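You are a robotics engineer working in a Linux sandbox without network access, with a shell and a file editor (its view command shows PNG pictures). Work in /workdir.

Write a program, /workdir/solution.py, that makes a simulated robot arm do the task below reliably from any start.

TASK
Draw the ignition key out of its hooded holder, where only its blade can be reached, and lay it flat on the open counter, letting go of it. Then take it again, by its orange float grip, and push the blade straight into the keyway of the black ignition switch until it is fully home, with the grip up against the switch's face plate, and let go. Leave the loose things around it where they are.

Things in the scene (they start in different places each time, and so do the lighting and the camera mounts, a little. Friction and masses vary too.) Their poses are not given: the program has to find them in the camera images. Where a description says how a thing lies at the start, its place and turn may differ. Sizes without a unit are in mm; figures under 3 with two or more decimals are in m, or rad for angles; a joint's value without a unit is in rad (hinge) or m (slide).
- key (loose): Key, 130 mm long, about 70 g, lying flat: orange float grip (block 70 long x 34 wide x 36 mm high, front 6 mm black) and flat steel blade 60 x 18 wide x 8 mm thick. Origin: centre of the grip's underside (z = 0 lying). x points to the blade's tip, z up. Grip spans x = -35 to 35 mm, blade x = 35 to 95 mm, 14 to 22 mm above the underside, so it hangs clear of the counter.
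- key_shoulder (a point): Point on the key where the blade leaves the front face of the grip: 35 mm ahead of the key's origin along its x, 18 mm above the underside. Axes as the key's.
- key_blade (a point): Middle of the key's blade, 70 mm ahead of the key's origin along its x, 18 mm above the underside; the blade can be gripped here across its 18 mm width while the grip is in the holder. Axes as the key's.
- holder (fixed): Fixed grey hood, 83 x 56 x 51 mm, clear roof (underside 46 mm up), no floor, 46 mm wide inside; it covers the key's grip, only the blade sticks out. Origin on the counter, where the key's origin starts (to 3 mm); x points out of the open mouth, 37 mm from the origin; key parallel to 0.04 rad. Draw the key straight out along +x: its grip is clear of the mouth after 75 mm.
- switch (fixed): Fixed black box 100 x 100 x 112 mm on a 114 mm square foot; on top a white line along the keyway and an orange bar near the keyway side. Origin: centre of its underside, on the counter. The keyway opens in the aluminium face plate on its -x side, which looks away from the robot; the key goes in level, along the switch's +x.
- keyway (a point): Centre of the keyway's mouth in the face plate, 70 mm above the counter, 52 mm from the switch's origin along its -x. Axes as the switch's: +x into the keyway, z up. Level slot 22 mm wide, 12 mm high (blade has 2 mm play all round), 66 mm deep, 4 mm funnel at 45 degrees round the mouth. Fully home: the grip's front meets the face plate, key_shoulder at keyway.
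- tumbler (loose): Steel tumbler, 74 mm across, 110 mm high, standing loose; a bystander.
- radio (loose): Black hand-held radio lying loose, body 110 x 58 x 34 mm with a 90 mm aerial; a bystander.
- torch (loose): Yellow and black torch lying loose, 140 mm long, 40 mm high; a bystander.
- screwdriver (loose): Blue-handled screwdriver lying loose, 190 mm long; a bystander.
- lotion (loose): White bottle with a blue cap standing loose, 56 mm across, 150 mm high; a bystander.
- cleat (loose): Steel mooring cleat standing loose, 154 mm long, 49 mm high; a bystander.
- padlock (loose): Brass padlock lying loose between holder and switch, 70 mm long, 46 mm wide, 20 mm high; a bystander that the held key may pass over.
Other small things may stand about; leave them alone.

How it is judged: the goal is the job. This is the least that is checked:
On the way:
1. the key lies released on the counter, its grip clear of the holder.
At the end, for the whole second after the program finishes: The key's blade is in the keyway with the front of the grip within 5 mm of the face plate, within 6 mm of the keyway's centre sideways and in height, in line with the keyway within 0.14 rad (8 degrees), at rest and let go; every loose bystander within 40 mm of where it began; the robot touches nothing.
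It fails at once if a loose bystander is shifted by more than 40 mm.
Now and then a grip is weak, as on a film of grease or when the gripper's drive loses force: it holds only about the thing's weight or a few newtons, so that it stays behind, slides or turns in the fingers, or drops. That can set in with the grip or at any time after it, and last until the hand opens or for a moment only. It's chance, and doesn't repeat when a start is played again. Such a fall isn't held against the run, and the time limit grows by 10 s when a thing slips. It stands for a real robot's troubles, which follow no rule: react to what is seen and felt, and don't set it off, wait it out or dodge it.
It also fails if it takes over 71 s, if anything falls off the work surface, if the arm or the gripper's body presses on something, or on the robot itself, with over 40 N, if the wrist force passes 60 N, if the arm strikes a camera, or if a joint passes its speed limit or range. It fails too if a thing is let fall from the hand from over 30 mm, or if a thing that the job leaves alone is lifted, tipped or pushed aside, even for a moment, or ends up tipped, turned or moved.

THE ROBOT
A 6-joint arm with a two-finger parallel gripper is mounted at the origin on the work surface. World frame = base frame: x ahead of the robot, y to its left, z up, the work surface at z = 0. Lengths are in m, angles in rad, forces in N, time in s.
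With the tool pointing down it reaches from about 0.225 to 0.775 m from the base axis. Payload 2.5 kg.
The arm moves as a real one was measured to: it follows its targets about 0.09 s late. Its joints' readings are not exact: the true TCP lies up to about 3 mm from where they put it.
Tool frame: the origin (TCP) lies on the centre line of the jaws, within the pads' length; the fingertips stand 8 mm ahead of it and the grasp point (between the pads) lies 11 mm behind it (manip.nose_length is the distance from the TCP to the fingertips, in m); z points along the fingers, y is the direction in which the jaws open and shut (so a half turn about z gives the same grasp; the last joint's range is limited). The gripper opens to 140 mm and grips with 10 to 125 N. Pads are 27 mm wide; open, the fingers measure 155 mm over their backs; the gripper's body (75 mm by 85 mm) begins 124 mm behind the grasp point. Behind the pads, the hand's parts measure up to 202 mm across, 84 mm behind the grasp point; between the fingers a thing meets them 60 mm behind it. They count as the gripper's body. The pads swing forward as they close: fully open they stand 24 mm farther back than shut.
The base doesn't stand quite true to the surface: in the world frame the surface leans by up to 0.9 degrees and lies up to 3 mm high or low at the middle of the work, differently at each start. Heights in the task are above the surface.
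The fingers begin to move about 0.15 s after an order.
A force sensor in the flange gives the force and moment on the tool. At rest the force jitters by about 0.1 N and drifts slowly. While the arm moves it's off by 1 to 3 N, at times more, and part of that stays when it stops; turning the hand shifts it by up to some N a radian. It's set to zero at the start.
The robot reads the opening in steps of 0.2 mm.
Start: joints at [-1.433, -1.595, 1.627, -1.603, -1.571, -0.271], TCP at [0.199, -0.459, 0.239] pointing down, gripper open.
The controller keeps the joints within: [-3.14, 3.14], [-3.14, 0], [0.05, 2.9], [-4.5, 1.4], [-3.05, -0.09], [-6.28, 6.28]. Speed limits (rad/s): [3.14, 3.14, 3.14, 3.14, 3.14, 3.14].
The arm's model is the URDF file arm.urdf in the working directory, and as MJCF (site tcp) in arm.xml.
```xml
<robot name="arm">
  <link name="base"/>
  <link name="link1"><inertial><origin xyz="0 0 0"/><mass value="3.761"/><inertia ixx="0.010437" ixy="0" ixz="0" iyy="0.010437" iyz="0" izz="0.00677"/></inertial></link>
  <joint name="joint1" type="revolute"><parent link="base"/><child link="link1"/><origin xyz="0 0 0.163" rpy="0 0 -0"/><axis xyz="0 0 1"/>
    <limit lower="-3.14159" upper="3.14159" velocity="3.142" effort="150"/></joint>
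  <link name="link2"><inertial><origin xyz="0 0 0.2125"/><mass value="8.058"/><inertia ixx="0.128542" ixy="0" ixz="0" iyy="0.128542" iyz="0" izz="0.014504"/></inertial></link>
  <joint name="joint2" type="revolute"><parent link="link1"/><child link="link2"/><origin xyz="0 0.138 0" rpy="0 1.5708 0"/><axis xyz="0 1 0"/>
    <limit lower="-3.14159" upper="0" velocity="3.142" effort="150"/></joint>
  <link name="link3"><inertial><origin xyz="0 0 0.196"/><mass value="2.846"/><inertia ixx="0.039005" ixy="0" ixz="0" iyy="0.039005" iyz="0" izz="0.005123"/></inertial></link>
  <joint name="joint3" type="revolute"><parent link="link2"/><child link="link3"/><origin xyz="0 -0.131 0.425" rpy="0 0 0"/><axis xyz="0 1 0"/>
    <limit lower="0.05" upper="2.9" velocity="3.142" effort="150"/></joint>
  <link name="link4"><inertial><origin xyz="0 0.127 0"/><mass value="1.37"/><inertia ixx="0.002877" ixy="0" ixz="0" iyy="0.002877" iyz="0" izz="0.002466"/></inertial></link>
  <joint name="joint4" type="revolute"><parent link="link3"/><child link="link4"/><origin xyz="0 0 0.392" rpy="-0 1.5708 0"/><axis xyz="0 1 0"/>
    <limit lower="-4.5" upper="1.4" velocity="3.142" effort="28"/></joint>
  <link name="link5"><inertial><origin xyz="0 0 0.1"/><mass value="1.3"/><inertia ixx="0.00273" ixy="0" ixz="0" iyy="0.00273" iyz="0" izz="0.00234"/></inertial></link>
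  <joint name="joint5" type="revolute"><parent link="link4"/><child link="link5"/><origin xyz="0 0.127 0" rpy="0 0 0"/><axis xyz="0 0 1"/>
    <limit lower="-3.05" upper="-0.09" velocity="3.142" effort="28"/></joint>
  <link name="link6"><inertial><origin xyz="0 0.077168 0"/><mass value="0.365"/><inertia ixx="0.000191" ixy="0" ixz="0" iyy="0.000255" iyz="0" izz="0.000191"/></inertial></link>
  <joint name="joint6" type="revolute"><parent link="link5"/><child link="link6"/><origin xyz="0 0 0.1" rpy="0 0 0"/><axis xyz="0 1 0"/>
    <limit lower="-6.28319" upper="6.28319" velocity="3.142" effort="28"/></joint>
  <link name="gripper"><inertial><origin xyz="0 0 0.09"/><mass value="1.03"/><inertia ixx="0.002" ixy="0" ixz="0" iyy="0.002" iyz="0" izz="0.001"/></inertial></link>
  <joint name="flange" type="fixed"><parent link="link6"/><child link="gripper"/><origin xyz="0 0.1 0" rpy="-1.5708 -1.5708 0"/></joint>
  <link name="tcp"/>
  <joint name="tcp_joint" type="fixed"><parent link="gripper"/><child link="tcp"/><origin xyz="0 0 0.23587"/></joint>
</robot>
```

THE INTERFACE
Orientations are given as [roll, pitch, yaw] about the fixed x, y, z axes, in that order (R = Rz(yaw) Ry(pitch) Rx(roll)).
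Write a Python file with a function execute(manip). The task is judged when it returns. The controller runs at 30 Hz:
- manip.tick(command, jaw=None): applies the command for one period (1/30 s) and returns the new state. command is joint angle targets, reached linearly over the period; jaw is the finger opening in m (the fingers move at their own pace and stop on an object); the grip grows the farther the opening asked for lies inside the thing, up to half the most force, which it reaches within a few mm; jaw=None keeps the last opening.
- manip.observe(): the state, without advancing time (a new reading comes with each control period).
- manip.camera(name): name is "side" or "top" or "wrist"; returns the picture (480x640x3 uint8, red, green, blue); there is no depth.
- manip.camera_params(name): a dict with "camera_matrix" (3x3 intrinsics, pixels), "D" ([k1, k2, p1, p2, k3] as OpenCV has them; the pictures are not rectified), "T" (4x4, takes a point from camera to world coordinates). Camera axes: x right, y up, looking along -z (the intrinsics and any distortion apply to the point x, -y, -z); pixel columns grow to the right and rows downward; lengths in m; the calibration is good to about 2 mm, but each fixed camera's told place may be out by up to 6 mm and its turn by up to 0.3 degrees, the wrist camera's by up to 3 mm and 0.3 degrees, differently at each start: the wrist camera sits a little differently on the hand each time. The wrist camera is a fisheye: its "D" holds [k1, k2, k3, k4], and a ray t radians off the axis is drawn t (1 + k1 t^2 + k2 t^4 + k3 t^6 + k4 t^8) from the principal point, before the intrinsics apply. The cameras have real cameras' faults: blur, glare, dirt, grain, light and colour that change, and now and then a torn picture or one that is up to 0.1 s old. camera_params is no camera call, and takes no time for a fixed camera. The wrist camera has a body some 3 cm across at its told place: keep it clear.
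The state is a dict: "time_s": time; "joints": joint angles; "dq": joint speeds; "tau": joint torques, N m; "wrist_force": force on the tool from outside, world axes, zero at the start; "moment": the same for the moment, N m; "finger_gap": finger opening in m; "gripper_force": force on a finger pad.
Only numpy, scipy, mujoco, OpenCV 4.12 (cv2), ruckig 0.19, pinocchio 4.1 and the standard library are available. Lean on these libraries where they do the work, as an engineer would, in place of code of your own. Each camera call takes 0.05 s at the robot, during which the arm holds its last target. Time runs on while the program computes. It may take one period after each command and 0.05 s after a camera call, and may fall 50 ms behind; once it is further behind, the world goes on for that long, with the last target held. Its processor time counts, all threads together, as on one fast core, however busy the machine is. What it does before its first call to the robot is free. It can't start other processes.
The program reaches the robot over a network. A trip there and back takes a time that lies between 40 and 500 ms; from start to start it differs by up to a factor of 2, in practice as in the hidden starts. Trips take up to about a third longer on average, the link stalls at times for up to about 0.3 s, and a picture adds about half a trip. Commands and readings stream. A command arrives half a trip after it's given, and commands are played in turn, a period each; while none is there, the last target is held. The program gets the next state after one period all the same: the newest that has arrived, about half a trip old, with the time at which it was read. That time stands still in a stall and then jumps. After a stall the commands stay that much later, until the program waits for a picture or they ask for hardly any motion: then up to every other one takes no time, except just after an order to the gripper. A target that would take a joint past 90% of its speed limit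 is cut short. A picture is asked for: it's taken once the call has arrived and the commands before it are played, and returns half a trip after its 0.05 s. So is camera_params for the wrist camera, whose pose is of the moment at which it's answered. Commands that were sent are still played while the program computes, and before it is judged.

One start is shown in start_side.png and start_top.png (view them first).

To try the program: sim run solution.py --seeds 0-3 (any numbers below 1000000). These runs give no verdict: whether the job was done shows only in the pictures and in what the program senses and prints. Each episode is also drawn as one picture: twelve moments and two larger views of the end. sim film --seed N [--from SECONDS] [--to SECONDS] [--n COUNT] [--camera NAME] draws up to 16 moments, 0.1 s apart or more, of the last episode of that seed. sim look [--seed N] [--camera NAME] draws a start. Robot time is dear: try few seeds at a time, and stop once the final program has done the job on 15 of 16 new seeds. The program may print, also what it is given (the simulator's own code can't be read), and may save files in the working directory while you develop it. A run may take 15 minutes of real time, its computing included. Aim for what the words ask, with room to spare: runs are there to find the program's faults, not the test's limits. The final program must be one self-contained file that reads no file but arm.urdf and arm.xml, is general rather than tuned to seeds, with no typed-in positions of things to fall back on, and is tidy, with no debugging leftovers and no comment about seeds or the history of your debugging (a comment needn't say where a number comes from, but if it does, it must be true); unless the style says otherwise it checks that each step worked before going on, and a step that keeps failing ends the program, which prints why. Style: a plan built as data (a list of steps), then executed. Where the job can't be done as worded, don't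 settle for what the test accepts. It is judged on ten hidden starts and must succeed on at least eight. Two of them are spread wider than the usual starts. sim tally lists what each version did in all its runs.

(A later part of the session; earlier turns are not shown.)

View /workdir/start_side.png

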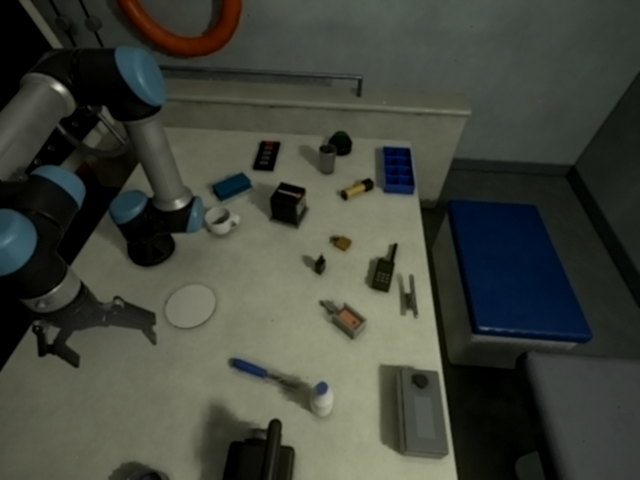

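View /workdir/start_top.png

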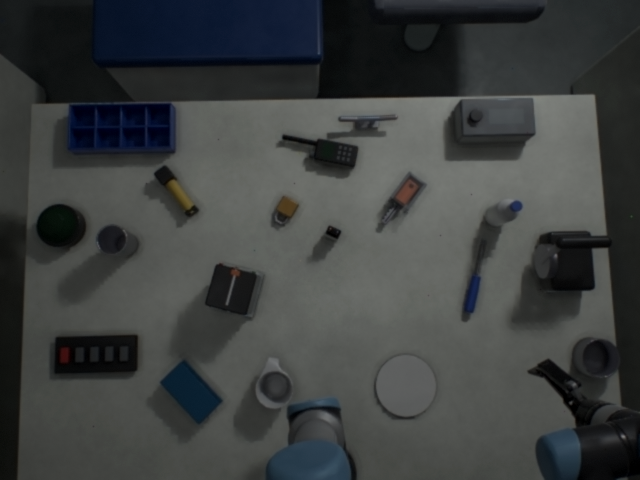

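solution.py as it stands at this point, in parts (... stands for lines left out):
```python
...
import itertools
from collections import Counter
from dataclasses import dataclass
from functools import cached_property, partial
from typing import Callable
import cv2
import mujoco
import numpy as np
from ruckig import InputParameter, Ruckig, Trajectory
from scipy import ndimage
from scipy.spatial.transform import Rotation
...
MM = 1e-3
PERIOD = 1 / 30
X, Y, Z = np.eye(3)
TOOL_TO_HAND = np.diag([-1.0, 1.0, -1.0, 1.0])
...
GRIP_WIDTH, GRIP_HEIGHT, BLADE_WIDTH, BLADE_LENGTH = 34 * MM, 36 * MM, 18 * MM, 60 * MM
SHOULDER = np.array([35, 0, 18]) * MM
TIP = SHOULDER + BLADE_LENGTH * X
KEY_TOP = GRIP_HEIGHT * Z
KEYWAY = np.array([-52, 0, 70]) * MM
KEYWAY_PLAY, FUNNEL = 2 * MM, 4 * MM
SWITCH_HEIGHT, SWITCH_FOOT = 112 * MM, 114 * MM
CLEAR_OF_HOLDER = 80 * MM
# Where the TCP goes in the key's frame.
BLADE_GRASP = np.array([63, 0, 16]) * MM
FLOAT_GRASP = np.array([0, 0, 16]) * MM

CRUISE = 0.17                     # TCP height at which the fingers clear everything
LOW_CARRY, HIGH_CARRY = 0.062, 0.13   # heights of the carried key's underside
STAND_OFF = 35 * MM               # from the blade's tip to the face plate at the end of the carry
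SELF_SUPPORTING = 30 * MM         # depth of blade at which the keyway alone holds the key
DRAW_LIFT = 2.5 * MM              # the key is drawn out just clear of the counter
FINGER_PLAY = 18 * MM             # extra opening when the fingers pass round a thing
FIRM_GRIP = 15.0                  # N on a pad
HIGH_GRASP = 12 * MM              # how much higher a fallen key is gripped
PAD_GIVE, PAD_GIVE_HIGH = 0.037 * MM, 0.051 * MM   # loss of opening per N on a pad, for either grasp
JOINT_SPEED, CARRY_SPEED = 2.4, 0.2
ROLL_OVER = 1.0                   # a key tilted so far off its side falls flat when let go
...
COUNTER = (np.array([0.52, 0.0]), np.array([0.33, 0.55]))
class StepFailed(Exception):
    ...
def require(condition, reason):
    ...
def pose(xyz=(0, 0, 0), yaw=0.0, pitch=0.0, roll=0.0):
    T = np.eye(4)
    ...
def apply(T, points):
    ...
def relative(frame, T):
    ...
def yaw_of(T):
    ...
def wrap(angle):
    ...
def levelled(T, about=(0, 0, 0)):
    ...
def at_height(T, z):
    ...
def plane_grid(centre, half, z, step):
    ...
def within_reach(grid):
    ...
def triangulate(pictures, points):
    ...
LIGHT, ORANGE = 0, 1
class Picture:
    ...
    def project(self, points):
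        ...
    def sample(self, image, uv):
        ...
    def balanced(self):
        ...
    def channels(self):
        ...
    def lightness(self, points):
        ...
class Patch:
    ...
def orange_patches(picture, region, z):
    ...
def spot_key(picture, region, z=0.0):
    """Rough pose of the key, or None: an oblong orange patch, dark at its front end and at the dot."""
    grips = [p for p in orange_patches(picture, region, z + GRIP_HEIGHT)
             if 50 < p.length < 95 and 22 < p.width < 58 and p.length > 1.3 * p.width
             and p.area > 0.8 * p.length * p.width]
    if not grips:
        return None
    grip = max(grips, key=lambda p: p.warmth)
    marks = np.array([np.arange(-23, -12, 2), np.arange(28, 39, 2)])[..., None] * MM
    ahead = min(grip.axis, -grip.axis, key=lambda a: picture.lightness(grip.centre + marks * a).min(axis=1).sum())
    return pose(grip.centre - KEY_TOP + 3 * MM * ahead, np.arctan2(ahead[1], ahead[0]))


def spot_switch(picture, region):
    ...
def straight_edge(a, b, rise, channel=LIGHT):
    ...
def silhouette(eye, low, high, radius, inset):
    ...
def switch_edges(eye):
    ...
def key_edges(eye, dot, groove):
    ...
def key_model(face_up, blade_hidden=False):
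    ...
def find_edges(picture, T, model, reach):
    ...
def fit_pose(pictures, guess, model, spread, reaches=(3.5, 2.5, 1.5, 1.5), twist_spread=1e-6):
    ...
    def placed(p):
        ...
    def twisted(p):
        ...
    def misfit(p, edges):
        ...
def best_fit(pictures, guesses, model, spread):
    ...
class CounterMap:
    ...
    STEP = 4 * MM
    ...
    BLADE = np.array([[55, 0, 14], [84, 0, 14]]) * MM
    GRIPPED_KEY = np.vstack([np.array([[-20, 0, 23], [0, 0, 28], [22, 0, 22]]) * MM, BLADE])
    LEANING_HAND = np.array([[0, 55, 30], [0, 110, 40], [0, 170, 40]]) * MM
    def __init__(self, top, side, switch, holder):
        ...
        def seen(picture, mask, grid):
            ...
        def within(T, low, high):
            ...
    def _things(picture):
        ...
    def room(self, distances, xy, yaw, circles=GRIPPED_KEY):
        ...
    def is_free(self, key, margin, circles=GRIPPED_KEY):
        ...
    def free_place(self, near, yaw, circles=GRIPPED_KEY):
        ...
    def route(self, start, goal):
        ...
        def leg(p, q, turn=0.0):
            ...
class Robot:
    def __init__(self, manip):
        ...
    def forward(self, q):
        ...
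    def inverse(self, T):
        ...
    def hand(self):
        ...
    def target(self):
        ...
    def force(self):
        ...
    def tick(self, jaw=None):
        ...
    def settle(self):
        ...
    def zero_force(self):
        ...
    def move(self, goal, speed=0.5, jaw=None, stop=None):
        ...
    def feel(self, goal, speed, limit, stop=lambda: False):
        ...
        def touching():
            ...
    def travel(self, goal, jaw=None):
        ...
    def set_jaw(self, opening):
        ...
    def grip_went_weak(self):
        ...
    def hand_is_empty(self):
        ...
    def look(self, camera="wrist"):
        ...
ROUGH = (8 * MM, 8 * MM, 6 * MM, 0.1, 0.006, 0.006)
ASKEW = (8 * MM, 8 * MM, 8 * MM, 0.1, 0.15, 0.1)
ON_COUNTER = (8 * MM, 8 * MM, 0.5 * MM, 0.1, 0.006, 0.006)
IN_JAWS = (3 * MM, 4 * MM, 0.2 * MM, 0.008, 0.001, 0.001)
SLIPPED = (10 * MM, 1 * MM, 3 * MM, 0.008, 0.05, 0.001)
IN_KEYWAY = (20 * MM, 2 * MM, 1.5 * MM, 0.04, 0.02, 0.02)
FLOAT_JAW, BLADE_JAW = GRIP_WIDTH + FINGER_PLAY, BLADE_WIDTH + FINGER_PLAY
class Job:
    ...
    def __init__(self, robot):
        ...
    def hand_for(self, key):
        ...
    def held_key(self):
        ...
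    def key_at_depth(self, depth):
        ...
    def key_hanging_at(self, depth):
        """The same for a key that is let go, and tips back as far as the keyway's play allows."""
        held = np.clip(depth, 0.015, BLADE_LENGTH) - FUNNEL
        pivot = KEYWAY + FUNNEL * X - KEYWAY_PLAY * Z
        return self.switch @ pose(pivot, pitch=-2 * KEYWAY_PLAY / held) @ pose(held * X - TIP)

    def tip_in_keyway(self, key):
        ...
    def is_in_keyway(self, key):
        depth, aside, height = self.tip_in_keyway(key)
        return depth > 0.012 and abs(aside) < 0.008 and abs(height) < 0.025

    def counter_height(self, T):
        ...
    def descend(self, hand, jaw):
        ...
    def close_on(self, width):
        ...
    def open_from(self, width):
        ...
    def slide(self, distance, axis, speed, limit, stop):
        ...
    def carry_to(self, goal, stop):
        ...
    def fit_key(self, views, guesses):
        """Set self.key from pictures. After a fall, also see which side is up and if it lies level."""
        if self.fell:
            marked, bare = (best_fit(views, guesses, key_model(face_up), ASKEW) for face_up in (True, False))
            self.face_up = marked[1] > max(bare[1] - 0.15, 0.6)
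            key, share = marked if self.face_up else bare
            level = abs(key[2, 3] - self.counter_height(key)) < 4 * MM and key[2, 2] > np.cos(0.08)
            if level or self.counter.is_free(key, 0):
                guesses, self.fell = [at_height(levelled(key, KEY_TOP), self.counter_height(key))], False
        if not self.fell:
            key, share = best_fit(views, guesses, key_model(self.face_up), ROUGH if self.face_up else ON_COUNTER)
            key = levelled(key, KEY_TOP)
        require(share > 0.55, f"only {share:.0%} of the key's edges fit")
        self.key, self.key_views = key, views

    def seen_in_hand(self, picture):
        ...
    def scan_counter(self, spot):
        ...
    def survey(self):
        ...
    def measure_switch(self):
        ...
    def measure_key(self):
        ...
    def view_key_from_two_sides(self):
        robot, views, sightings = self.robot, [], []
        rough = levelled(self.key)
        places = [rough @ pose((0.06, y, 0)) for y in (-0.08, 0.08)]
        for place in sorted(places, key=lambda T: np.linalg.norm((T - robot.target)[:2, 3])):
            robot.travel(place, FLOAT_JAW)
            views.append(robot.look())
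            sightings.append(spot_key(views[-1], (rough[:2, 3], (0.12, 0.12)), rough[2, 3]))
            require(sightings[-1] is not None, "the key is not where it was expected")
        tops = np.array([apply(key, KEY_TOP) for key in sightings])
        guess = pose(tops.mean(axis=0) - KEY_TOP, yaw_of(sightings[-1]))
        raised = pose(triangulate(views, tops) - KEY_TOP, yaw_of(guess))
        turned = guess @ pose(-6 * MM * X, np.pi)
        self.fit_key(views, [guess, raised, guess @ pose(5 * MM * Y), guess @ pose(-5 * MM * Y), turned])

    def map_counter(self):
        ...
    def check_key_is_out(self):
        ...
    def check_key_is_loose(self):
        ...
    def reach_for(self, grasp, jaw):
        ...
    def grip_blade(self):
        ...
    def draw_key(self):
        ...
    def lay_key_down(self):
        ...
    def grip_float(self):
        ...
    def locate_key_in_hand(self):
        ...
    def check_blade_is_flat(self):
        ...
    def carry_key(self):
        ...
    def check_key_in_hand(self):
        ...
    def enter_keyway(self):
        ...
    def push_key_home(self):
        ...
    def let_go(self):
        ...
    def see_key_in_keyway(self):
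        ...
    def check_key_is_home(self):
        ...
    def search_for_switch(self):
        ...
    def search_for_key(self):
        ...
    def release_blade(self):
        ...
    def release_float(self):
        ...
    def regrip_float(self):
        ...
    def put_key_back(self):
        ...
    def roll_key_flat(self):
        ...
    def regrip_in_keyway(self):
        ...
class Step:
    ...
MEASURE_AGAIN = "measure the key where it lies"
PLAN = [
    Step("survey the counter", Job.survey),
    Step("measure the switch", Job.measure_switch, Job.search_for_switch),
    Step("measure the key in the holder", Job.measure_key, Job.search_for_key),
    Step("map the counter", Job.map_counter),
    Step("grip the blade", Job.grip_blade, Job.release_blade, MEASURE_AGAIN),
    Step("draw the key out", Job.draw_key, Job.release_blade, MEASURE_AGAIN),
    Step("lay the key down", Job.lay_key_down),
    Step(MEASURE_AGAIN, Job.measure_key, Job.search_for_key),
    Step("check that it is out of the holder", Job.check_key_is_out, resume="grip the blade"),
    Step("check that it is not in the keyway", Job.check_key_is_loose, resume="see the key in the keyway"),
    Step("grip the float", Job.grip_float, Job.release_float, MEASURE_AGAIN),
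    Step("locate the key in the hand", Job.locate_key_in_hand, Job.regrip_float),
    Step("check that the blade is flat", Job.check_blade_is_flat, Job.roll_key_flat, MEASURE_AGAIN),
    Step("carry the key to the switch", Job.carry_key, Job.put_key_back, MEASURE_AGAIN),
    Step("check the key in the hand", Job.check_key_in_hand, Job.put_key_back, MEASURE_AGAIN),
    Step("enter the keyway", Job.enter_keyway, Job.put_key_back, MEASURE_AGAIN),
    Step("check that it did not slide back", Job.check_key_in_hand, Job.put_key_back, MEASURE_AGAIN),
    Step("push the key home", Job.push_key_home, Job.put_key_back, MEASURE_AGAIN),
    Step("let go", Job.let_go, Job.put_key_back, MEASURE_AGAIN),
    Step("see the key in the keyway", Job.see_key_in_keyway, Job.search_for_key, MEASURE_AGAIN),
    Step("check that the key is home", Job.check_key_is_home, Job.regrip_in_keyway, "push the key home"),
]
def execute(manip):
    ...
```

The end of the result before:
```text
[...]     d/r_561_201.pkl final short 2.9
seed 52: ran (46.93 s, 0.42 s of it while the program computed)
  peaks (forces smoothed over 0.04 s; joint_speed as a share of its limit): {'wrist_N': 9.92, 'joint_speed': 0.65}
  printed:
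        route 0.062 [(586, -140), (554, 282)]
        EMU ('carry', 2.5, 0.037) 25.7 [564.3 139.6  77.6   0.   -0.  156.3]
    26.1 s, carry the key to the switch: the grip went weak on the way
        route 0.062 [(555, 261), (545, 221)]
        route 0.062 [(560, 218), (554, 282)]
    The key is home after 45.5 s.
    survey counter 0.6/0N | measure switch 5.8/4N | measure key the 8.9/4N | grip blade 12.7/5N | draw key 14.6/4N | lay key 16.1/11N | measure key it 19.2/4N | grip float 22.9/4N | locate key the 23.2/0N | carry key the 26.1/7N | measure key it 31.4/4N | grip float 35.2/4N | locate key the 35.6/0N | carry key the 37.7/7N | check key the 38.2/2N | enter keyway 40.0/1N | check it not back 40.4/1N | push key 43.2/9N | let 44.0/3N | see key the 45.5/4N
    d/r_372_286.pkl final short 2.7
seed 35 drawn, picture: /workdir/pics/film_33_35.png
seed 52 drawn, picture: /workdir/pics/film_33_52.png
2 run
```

```bash
cd /workdir; cat > t17.py <<'E'
from solution import *
import pickle,glob
np.set_printoptions(precision=1,suppress=True,linewidth=200)
def desc(T): return np.r_[T[:3,3]*1e3,np.degrees(Rotation.from_matrix(T[:3,:3]).as_euler('xyz'))]
pics,log,K,S,Hd=pickle.load(open('d/r_492_151.pkl','rb'))
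j=Job(None); j.switch=S; p=[p for p in pics if p[0].startswith('see')][0]; v=Picture(*p[2:5])
home=j.key_hanging_at(.06); r=spot_key(v,(home[:2,3],(.12,.12)),home[2,3]); print(desc(relative(home,r)))
for d in (18,22,26,30,34,38,42):
    k,_,s=fit_pose([v],j.key_hanging_at(d*MM),key_model(True,True),IN_KEYWAY); print(d,desc(relative(S,k)),1e3*j.tip_in_keyway(k),s)
u=v.project(apply(S,KEYWAY)).astype(int); cv2.imwrite('m.png',cv2.resize(p[2][u[1]-75:u[1]+25,u[0]-40:u[0]+40,::-1],None,fx=6,fy=6,interpolation=cv2.INTER_CUBIC))
class R: pass
for f in sorted(glob.glob('d/r_*')):
    pics,log,K,S,Hd=pickle.load(open(f,'rb')); out=[]
    for i,p in enumerate(pics):
        if p[0] in('check the key in the hand','check that it did not slide back'):
            g=[q for q in pics[:i] if q[0] in('grip the float','locate the key in the hand')][-1]
            r=R(); r.camera_mount=relative(g[5],g[4]); j=Job(r)
            j.key_in_hand=pose((0,0,-.016)); k=best_fit([Picture(g[2],g[3],r.camera_mount)],[pose((0,a*MM,-.016)) for a in (0,3,-3)],key_model(True),IN_JAWS)[0]; j.key_in_hand=pose(k[:3,3])
            a,s=j.seen_in_hand(Picture(*p[2:5])); b,_=j.seen_in_hand(Picture(*g[2:5])); out.append('%.1f/%.2f'%(1e3*np.linalg.norm(apply(a,TIP)-apply(b,TIP)),s))
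    print(out,end=' ')
E
python3 t17.py; sim film --seed 50 --from 31 --to 42 --n 12 --camera side
```

View /workdir/m.png

```text
[-48.9  -6.5   3.5   0.5   4.1   7.4]
18 [-121.9   -1.6   27.4   -0.5  -16.3    0.9] [16.2 -0.1  1.4] 0.5
22 [-122.4   -1.9   32.7   -0.6  -12.6    1.9] [18.3  1.2  1. ] 0.578125
26 [-117.2   -1.8   36.9   -0.1  -10.5    0.1] [25.  -1.6  1.8] 0.375
30 [-116.6   -2.    39.3    0.2   -8.8   -0.9] [26.5 -3.5  1.6] 0.46875
34 [-105.6    0.2   42.2   -0.1   -7.6    0.6] [38.1  1.1  2.6] 0.265625
38 [-106.2    0.2   43.    -0.1   -6.7    0.6] [38.   1.3  2. ] 0.265625
42 [-102.2   -0.5   44.1    0.    -6.     0.8] [42.4  0.7  1.9] 0.25
['1.8/0.81', '0.7/0.73'] ['1.4/0.77', '0.5/0.78'] ['1.4/0.86', '1.5/0.86'] ['3.9/0.80'] ['1.8/0.84'] ['0.8/0.77'] ['2.5/0.80', '0.8/0.80'] ['0.8/0.78', '1.1/0.83'] ['1.8/0.75'] ['1.8/0.78'] ['2.4/0.75'] ['4.7/0.58'] ['1.0/0.86'] ['1.4/0.70'] ['2.8/0.81'] ['2.5/0.84'] ['3.7/0.83', '4.2/0.70', '0.8/0.84', '0.7/0.81'] ['1.4/0.84'] ['1.5/0.73'] [] ['1.9/0.84'] ['1.9/0.80', '1.9/0.80'] [] ['1.2/0.73', '0.8/0.75'] picture: /workdir/pics/part_2_50.png
```

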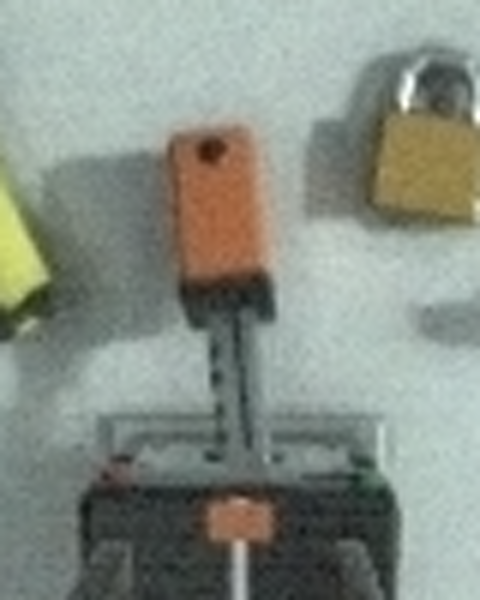

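```bash
cd /workdir; cat > ed12.py <<'E'
exec(open('edlib.py').read())
rep("SELF_SUPPORTING = 30 * MM","SELF_SUPPORTING = 48 * MM")
rep("return depth > 0.012 and","return depth > 0.035 and")
rep("50 < p.length < 95 and 22 < p.width < 58 and p.length > 1.3 * p.width","45 < p.length < 95 and 22 < p.width < 58 and p.length > 1.2 * p.width")
rep('''        self.fit_key(views, [guess, raised, guess @ pose(5 * MM * Y), guess @ pose(-5 * MM * Y), turned])
''','''        beside = [guess @ pose(y * MM * Y) for y in (5, -5)]
        leaning = [raised @ pose(KEY_TOP, pitch=pitch) @ pose(-KEY_TOP) for pitch in (-0.5, 0.3) if self.fell]
        self.fit_key(views, [guess, raised, *leaning, *beside, turned])
''')
rep("np.clip(depth, 0.015, BLADE_LENGTH)","np.clip(depth, 0.03, BLADE_LENGTH)")
rep("            if level or self.counter.is_free(key, 0):","            if level or (key[2, 2] > np.cos(0.25) and self.counter.is_free(key, 0)):")
done()
E
python3 ed12.py; (cat solution.py dbg.py; echo DEPTH=.034; echo SELF_SUPPORTING=.03;  cat hang.py) > dev.py; sim run dev.py --seeds 50 | tail -n +14; (cat solution.py dbg.py; echo DEPTH=.051;  cat hang.py) > dev2.py; sim run dev2.py --seeds 53 | cut -c1-400
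```

```text
        fit check the key in the h [-21.5   0.4 -13.8   0.   -2.4  -0. ] tw 0.0 share 0.39
        fit check the key in the h [  0.5   0.9 -16.3  -0.   -0.2   0.1] tw -0.0 share 0.89
        fit check that it did not  [  2.    0.6 -17.1  -0.   -2.1  -0.2] tw 0.0 share 0.81
        fit check that it did not  [  0.5   0.9 -16.3  -0.   -0.2   0.1] tw -0.0 share 0.89
        fit let go [  1.6   0.7 -17.   -0.   -1.6   0.2] tw -0.0 share 0.77
        fit let go [ -4.7   1.1 -17.   -0.    0.1   0.2] tw -0.0 share 0.53
        fit let go [-14.5   0.8 -16.5  -0.   -0.4   0.1] tw -0.0 share 0.59
        fit let go [-20.6   0.9 -16.6  -0.   -0.6   0.1] tw -0.0 share 0.47
        fit see the key in the key [604.6 143.8  41.3   0.1  -8.8 175.9] tw 0.0 share 0.48
        fit see the key in the key [604.6 143.8  41.3   0.1  -8.8 175.9] tw 0.0 share 0.48
        fit see the key in the key [604.6 143.8  41.3   0.1  -8.8 175.9] tw 0.0 share 0.48
    32.6 s, see the key in the keyway: the key is not seen in the keyway
        fit measure the key where  [626.1 150.2   6.    5.   -8.2 175.4] tw 0.0 share 0.86
        fit measure the key where  [ 617.8  148.8    7.7    5.1  -20.6 -178.7] tw 0.0 share 0.94
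        fit grip the float [625.3 149.5   6.3   5.5  -9.1 175.3] tw -0.0 share 0.64
        fit grip the float [ 618.8  147.    16.4    5.3  -20.4 -178.3] tw 0.0 share 0.85
        fit locate the key in the  [ 620.3  145.7   16.4    5.2  -20.4 -178. ] tw -0.0 share 0.73
        fit locate the key in the  [ 620.1  145.3   16.6    5.2  -20.4 -178. ] tw -0.0 share 0.73
        fit locate the key in the  [ 620.   146.9   16.4    5.2  -20.4 -178.1] tw -0.0 share 0.73
    40.9 s, carry the key to the switch: the key lies askew and must be laid flat first
        route 0.062 [(662, 143), (672, 163)]
        fit measure the key where  [ 671.3  166.2    1.3    0.    -0.  -176.4] tw 0.0 share 0.92
        fit grip the float [ 671.4  165.6    1.2    0.    -0.  -176. ] tw 0.0 share 0.85
    The grip feels weak: taking it afresh.
        fit locate the key in the  [ 672.4  164.3    1.7    0.     0.1 -175.9] tw -0.0 share 0.75
        fit locate the key in the  [ 672.4  163.4    1.7    0.     0.1 -175.9] tw -0.0 share 0.88
        route 0.062 [(672, 163), (674, 139)]
    54.8 s, carry the key to the switch: the grip went weak on the way
        fit measure the key where  [ 674.6  166.2    1.3    0.    -0.  -174. ] tw 0.0 share 1.00
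        fit grip the float [ 674.9  165.5    1.2    0.1   -0.  -175.2] tw 0.0 share 0.83
        fit locate the key in the  [ 675.2  164.3    1.6    0.     0.1 -174.9] tw -0.0 share 0.73
        fit locate the key in the  [ 675.3  163.3    1.6    0.     0.1 -175.1] tw -0.0 share 0.85
        route 0.062 [(674, 163), (674, 139)]
        fit check the key in the h [  0.5   2.3 -28.8  -0.   -0.9   0.4] tw -0.0 share 0.92
        fit check the key in the h [  0.7   2.2 -28.3   0.   -1.    0.1] tw -0.0 share 0.83
        fit check that it did not  [ -1.1   2.3 -27.3  -0.    0.5   0.3] tw -0.0 share 0.88
        fit check that it did not  [  0.7   2.2 -28.3   0.   -1.    0.1] tw -0.0 share 0.83
        fit see the key in the key [580.4 146.   48.4   0.3  -4.4 175.2] tw 0.0 share 1.00
    The key is home after 74.5 s.
    survey counter 0.5/0N | measure switch 5.1/7N | measure key the 7.7/7N | grip blade 11.4/6N | draw key 13.3/5N | lay key 14.7/12N | measure key it 17.8/5N | grip float 21.5/4N | locate key the 21.7/0N | carry key the 26.7/7N | check key the 27.1/1N | enter keyway 28.8/1N | check it not back 29.1/0N | push key 30.0/1N | let 31.1/3N | see key the 32.6/5N | measure key it 35.8/5N | grip float 40.7/5N | locate key the 40.9/0N | measure key it 49.1/6N | grip float 53.9/6N | locate key the 54.3/0N | carry key the 54.8/7N | measure key it 61.0/4N | grip float 64.9/4N | locate key the 65.1/0N | carry key the 66.9/6N | check key the 67.3/1N | enter keyway 68.9/1N | check it not back 69.3/1N | push key 72.3/11N | let 73.1/3N | see key the 74.5/4N
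    d/r_492_151.pkl final short 2.5
seed 50 drawn, picture: /workdir/pics/film_34_50.png
1 run
seed 53: ran (42.83 s, 0.37 s of it while the program computed)
  peaks (forces smoothed over 0.04 s; joint_speed as a share of its limit): {'wrist_N': 10.15, 'joint_speed': 0.49}
  printed:
        fit measure the switch [530.  263.8   1.2  -0.3   0.2 172.9] tw 10.3 share 0.97
        fit measure the key in the [ 658.7 -147.1    2.8    0.     0.1  175.3] tw 0.0 share 0.85
        fit grip the blade [ 658.4 -147.7    3.4    0.3    0.1  175.2] tw -0.0 share 0.81
        fit measure the key where  [ 554.6 -137.     2.7    0.1    0.1  173.6] tw 0.0 share 0.98
        fit grip the float [ 554.4 -137.3    3.2   -0.     0.   173.7] tw -0.0 share 0.94
        fit locate the key in the  [ 554.8 -135.8    3.6    0.     0.1  173.2] tw 0.0 share 0.76
        fit locate the key in the  [ 554.8 -135.8    3.6    0.     0.1  173.2] tw 0.0 share 0.77
        fit locate the key in the  [ 554.8 -135.8    3.6    0.     0.1  173.2] tw 0.0 share 0.75
        route 0.13 [(554, -135), (464, -15), (710, 240)]
        fit check the key in the h [  0.8  -0.8 -15.7  -0.   -1.    0.3] tw -0.0 share 0.84
        fit check the key in the h [  1.4  -0.8 -16.4  -0.   -1.6   0.3] tw -0.0 share 0.83
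        fit check that it did not  [  0.9  -0.8 -15.9  -0.   -1.3   0.3] tw -0.0 share 0.78
        fit check that it did not  [  1.4  -0.8 -16.4  -0.   -1.6   0.3] tw -0.0 share 0.83
        fit let go [  1.7  -0.9 -16.5  -0.   -2.1   0.1] tw -0.0 share 0.83
        fit see the key in the key [624.9 255.1  47.8   0.4  -5.2 176.1] tw -0.0 share 1.00
    33.8 s, check that the key is home: the key stands 11 mm short of home
        fit see the key in the key [616.8 252.2  48.8   0.2  -4.5 173. ] tw 0.0 share 1.00
    The key is home after 41.5 s.
    survey counter 0.5/0N | measure switch 5.5/9N | measure key the 8.1/4N | grip blade 11.8/6N | draw key 13.7/4N | lay key 15.2/8N | measure key it 18.0/4N | grip float 21.6/5N | locate key the 22.1/0N | carry key the 27.3/7N | check key the 27.7/2N | enter keyway 29.3/1N | check it not back 29.6/1N | push key 31.0/1N | let 32.2/3N | see key the 33.8/4N | push key 39.2/11N | let 40.0/3N | see ke
    d/r_529_263.pkl final short 2.6
seed 53 drawn, picture: /workdir/pics/film_35_53.png
1 run
```

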